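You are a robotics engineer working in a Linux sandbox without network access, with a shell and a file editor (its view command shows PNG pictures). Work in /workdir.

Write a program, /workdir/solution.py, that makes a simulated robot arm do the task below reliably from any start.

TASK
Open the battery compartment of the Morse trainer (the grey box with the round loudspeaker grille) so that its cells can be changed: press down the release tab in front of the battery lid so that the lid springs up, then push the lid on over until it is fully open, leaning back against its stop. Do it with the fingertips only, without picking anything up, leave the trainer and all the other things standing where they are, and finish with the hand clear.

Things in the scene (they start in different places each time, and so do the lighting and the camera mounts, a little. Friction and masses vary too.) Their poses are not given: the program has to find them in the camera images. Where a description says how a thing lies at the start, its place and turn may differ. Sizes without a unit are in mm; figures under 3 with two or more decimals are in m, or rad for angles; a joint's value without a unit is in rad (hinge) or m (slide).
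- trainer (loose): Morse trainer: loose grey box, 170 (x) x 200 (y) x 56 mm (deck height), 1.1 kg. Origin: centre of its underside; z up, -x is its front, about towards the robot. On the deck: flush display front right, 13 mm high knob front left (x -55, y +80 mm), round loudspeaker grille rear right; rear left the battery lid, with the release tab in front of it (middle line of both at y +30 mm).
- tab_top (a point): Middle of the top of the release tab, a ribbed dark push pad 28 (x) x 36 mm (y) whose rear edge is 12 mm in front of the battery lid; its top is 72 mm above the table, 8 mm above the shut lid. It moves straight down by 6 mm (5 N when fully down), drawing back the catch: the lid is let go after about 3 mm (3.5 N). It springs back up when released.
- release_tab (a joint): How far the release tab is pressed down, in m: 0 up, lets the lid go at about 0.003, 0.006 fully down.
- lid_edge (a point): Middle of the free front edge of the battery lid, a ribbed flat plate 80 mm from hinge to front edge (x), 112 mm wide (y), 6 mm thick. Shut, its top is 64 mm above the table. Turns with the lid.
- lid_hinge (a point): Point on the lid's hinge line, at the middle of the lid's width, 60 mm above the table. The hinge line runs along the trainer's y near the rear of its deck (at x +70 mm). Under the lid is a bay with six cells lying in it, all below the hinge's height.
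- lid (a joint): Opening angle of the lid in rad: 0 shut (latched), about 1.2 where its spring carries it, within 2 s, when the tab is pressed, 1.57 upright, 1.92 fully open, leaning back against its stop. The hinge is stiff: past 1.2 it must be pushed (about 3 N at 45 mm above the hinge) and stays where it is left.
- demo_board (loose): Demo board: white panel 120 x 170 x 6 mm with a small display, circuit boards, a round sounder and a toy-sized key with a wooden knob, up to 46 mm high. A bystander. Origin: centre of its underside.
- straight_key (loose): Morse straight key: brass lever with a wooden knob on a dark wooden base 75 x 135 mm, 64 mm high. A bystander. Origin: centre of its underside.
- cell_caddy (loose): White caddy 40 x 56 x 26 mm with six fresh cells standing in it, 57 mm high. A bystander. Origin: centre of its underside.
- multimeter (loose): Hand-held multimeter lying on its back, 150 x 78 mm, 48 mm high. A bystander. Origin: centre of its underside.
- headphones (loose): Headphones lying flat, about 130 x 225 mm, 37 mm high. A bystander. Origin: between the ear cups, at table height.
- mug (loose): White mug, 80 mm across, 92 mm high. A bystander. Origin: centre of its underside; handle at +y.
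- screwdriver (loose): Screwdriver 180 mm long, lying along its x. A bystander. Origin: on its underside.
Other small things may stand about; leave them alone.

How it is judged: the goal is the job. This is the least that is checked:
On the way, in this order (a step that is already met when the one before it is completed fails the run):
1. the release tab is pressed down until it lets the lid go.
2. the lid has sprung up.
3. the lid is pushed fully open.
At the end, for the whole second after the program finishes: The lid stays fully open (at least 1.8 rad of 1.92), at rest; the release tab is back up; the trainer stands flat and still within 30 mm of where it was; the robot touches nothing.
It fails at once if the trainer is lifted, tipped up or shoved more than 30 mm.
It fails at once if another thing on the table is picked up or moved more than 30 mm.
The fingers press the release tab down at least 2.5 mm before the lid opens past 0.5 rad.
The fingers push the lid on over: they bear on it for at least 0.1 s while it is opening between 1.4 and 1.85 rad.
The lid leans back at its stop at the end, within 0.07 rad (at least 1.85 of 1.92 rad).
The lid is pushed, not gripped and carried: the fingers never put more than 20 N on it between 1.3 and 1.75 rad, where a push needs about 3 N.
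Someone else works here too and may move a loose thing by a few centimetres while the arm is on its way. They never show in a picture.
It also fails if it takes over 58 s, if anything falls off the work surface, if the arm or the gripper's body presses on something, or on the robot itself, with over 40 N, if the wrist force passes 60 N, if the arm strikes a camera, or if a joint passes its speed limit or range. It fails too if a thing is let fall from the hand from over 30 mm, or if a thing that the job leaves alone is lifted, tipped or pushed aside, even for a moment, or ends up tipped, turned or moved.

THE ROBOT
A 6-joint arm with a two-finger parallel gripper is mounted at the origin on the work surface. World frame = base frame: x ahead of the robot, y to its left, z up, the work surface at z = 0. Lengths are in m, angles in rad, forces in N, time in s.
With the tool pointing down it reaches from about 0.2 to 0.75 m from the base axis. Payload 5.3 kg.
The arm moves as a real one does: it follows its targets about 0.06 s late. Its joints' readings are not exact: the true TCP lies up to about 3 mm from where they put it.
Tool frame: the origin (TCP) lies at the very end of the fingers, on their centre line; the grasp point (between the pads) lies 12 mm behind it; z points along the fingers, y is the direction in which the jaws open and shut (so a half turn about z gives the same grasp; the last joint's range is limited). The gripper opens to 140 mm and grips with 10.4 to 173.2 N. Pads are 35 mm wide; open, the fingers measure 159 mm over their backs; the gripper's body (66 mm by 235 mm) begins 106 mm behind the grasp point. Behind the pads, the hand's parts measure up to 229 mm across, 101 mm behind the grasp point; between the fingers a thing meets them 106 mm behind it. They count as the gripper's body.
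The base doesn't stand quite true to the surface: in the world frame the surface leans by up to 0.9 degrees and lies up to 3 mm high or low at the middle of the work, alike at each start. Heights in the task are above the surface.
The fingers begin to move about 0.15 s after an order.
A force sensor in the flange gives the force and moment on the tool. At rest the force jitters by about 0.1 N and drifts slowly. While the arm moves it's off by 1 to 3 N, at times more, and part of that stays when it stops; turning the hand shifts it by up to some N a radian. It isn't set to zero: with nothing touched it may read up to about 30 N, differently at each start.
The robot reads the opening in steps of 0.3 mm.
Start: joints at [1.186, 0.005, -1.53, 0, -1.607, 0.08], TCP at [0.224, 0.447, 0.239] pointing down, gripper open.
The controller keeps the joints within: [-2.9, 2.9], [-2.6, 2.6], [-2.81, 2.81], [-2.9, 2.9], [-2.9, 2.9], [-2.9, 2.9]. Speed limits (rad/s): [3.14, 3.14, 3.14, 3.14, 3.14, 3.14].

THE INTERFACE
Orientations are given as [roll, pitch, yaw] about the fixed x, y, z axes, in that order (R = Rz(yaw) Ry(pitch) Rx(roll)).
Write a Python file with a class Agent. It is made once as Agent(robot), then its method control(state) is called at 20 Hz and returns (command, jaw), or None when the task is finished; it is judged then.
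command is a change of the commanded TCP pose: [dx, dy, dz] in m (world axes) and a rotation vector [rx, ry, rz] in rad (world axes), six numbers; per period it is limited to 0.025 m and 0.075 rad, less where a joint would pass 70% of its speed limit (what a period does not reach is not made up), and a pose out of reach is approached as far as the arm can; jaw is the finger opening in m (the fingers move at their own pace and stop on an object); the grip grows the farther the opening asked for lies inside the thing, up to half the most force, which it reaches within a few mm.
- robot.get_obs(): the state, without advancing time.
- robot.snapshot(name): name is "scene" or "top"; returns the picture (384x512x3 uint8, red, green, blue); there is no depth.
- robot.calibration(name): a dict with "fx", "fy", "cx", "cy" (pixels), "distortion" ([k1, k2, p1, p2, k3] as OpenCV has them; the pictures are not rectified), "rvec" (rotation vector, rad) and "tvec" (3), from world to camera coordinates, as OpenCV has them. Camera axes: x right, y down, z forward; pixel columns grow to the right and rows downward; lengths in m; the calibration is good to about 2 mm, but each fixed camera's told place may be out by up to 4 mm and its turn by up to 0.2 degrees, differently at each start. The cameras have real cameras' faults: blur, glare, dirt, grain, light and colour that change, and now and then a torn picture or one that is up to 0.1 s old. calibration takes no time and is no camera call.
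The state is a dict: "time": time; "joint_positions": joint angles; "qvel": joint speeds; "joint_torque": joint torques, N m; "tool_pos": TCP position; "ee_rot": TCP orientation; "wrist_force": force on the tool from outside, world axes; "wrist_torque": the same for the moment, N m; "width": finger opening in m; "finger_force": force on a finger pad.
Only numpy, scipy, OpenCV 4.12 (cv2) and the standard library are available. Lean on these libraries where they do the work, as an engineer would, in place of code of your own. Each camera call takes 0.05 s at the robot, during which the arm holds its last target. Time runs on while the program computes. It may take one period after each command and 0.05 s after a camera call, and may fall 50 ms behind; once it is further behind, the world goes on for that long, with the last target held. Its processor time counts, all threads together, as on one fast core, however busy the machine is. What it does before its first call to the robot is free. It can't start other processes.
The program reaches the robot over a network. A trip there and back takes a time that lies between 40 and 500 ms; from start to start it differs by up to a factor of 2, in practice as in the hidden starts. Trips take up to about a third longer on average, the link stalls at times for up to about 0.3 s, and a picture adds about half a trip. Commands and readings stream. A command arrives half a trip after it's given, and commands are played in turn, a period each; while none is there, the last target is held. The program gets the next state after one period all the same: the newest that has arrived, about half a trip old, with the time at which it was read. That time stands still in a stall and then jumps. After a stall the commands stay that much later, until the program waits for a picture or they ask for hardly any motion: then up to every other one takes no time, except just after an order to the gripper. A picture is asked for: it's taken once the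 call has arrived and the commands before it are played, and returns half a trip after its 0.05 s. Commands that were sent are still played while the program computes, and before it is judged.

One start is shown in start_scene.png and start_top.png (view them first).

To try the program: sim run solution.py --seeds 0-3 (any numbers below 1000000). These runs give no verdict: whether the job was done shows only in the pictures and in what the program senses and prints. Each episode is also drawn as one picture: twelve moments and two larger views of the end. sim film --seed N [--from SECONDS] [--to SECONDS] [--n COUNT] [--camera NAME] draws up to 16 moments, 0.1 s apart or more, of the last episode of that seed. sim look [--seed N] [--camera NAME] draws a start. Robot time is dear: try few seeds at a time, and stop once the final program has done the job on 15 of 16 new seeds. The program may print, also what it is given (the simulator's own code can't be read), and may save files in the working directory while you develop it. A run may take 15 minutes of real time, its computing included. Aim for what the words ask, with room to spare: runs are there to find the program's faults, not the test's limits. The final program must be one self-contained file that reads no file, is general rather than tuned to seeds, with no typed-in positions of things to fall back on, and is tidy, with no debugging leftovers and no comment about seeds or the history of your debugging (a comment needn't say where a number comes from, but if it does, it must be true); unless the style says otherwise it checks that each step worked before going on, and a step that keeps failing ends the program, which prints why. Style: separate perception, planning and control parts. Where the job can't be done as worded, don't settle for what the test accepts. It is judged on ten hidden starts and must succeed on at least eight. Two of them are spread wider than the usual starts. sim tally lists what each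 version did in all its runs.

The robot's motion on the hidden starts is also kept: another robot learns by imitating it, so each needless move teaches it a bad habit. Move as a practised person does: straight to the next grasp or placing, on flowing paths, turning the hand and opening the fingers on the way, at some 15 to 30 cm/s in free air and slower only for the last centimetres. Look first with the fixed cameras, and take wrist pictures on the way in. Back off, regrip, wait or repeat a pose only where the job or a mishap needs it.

View /workdir/start_scene.png

View /workdir/start_top.png

```bash
cd /workdir; ls -la; sim --help; sim run --help; sim look --help; sim film --help; nproc; python3 -c "import cv2,scipy,numpy;print(cv2.__version__,scipy.__version__,numpy.__version__)"
```

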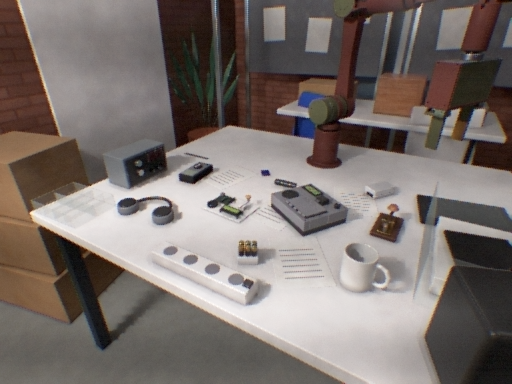

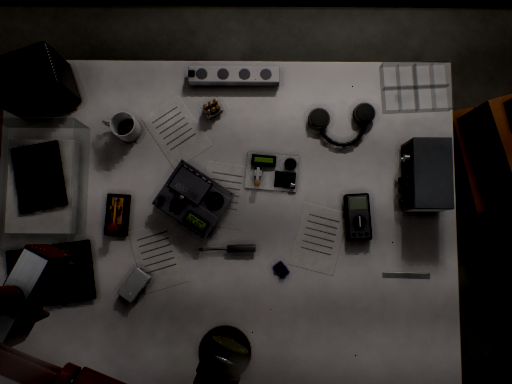

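```text
total 472
drwxr-xr-x  3 agent agent   4096 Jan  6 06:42 .
drwxr-xr-x 23 root  root    4096 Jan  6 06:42 ..
drwxr-xr-x  2 agent agent   4096 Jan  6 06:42 pics
-rw-r--r--  1 agent agent 285952 Jan  1  1970 start_scene.png
-rw-r--r--  1 agent agent 183974 Jan  1  1970 start_top.png
usage: sim [-h] {run,look,film,tally} ...

positional arguments:
  {run,look,film,tally}

options:
  -h, --help            show this help message and exit
usage: sim run [-h] [--seeds SEEDS] [--film] program

positional arguments:
  program

options:
  -h, --help     show this help message and exit
  --seeds SEEDS
  --film
usage: sim look [-h] [--seed SEED] [--camera CAMERA]

options:
  -h, --help       show this help message and exit
  --seed SEED
  --camera CAMERA
usage: sim film [-h] [--seed SEED] [--from START] [--to STOP] [--n N]
                [--camera CAMERA]

options:
  -h, --help       show this help message and exit
  --seed SEED
  --from START
  --to STOP
  --n N
  --camera CAMERA
4
4.12.0 1.16.1 2.3.5
```

```bash
cd /workdir; ls pics; for s in 0 1 2; do sim look --seed $s; done; sim look --seed 0 --camera top; ls pics; python3 -c "
import cv2,numpy as np
a=cv2.imread('start_top.png')[140:260,130:260];b=cv2.imread('start_scene.png')[160:250,250:370]
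a=(255*(a/255.)**.5).astype('uint8')
cv2.imwrite('z.png',np.hstack([cv2.resize(a,(780,720),interpolation=cv2.INTER_CUBIC),cv2.resize(b,(960,720),interpolation=cv2.INTER_CUBIC)]))"
```

View /workdir/z.png

```text
picture: /workdir/pics/look_1.png
picture: /workdir/pics/look_2.png
picture: /workdir/pics/look_3.png
picture: /workdir/pics/look_4.png
look_1.png
look_2.png
look_3.png
look_4.png
```

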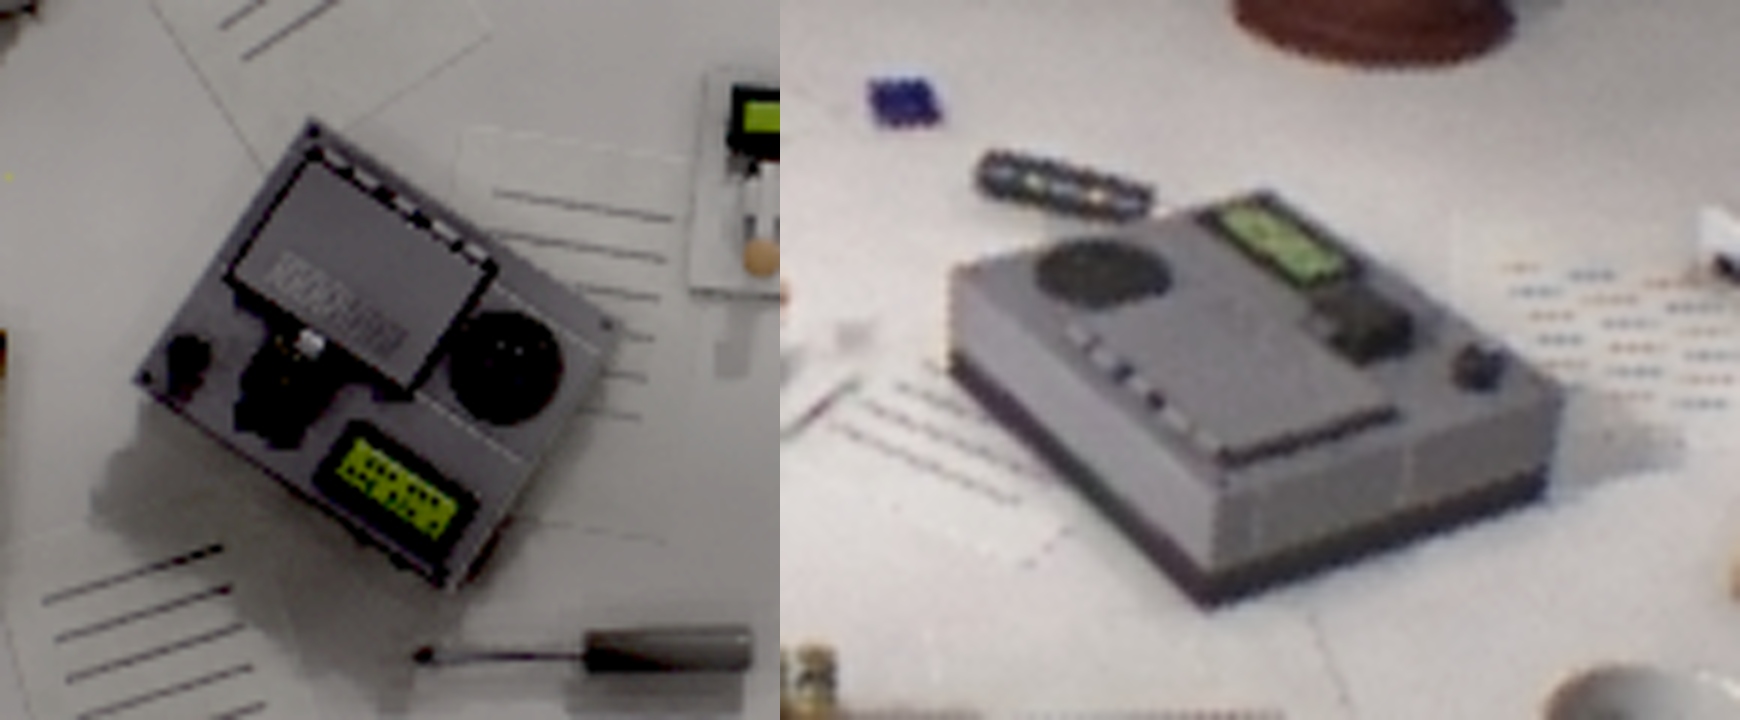

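View /workdir/pics/look_1.png

View /workdir/pics/look_2.png

View /workdir/pics/look_4.png

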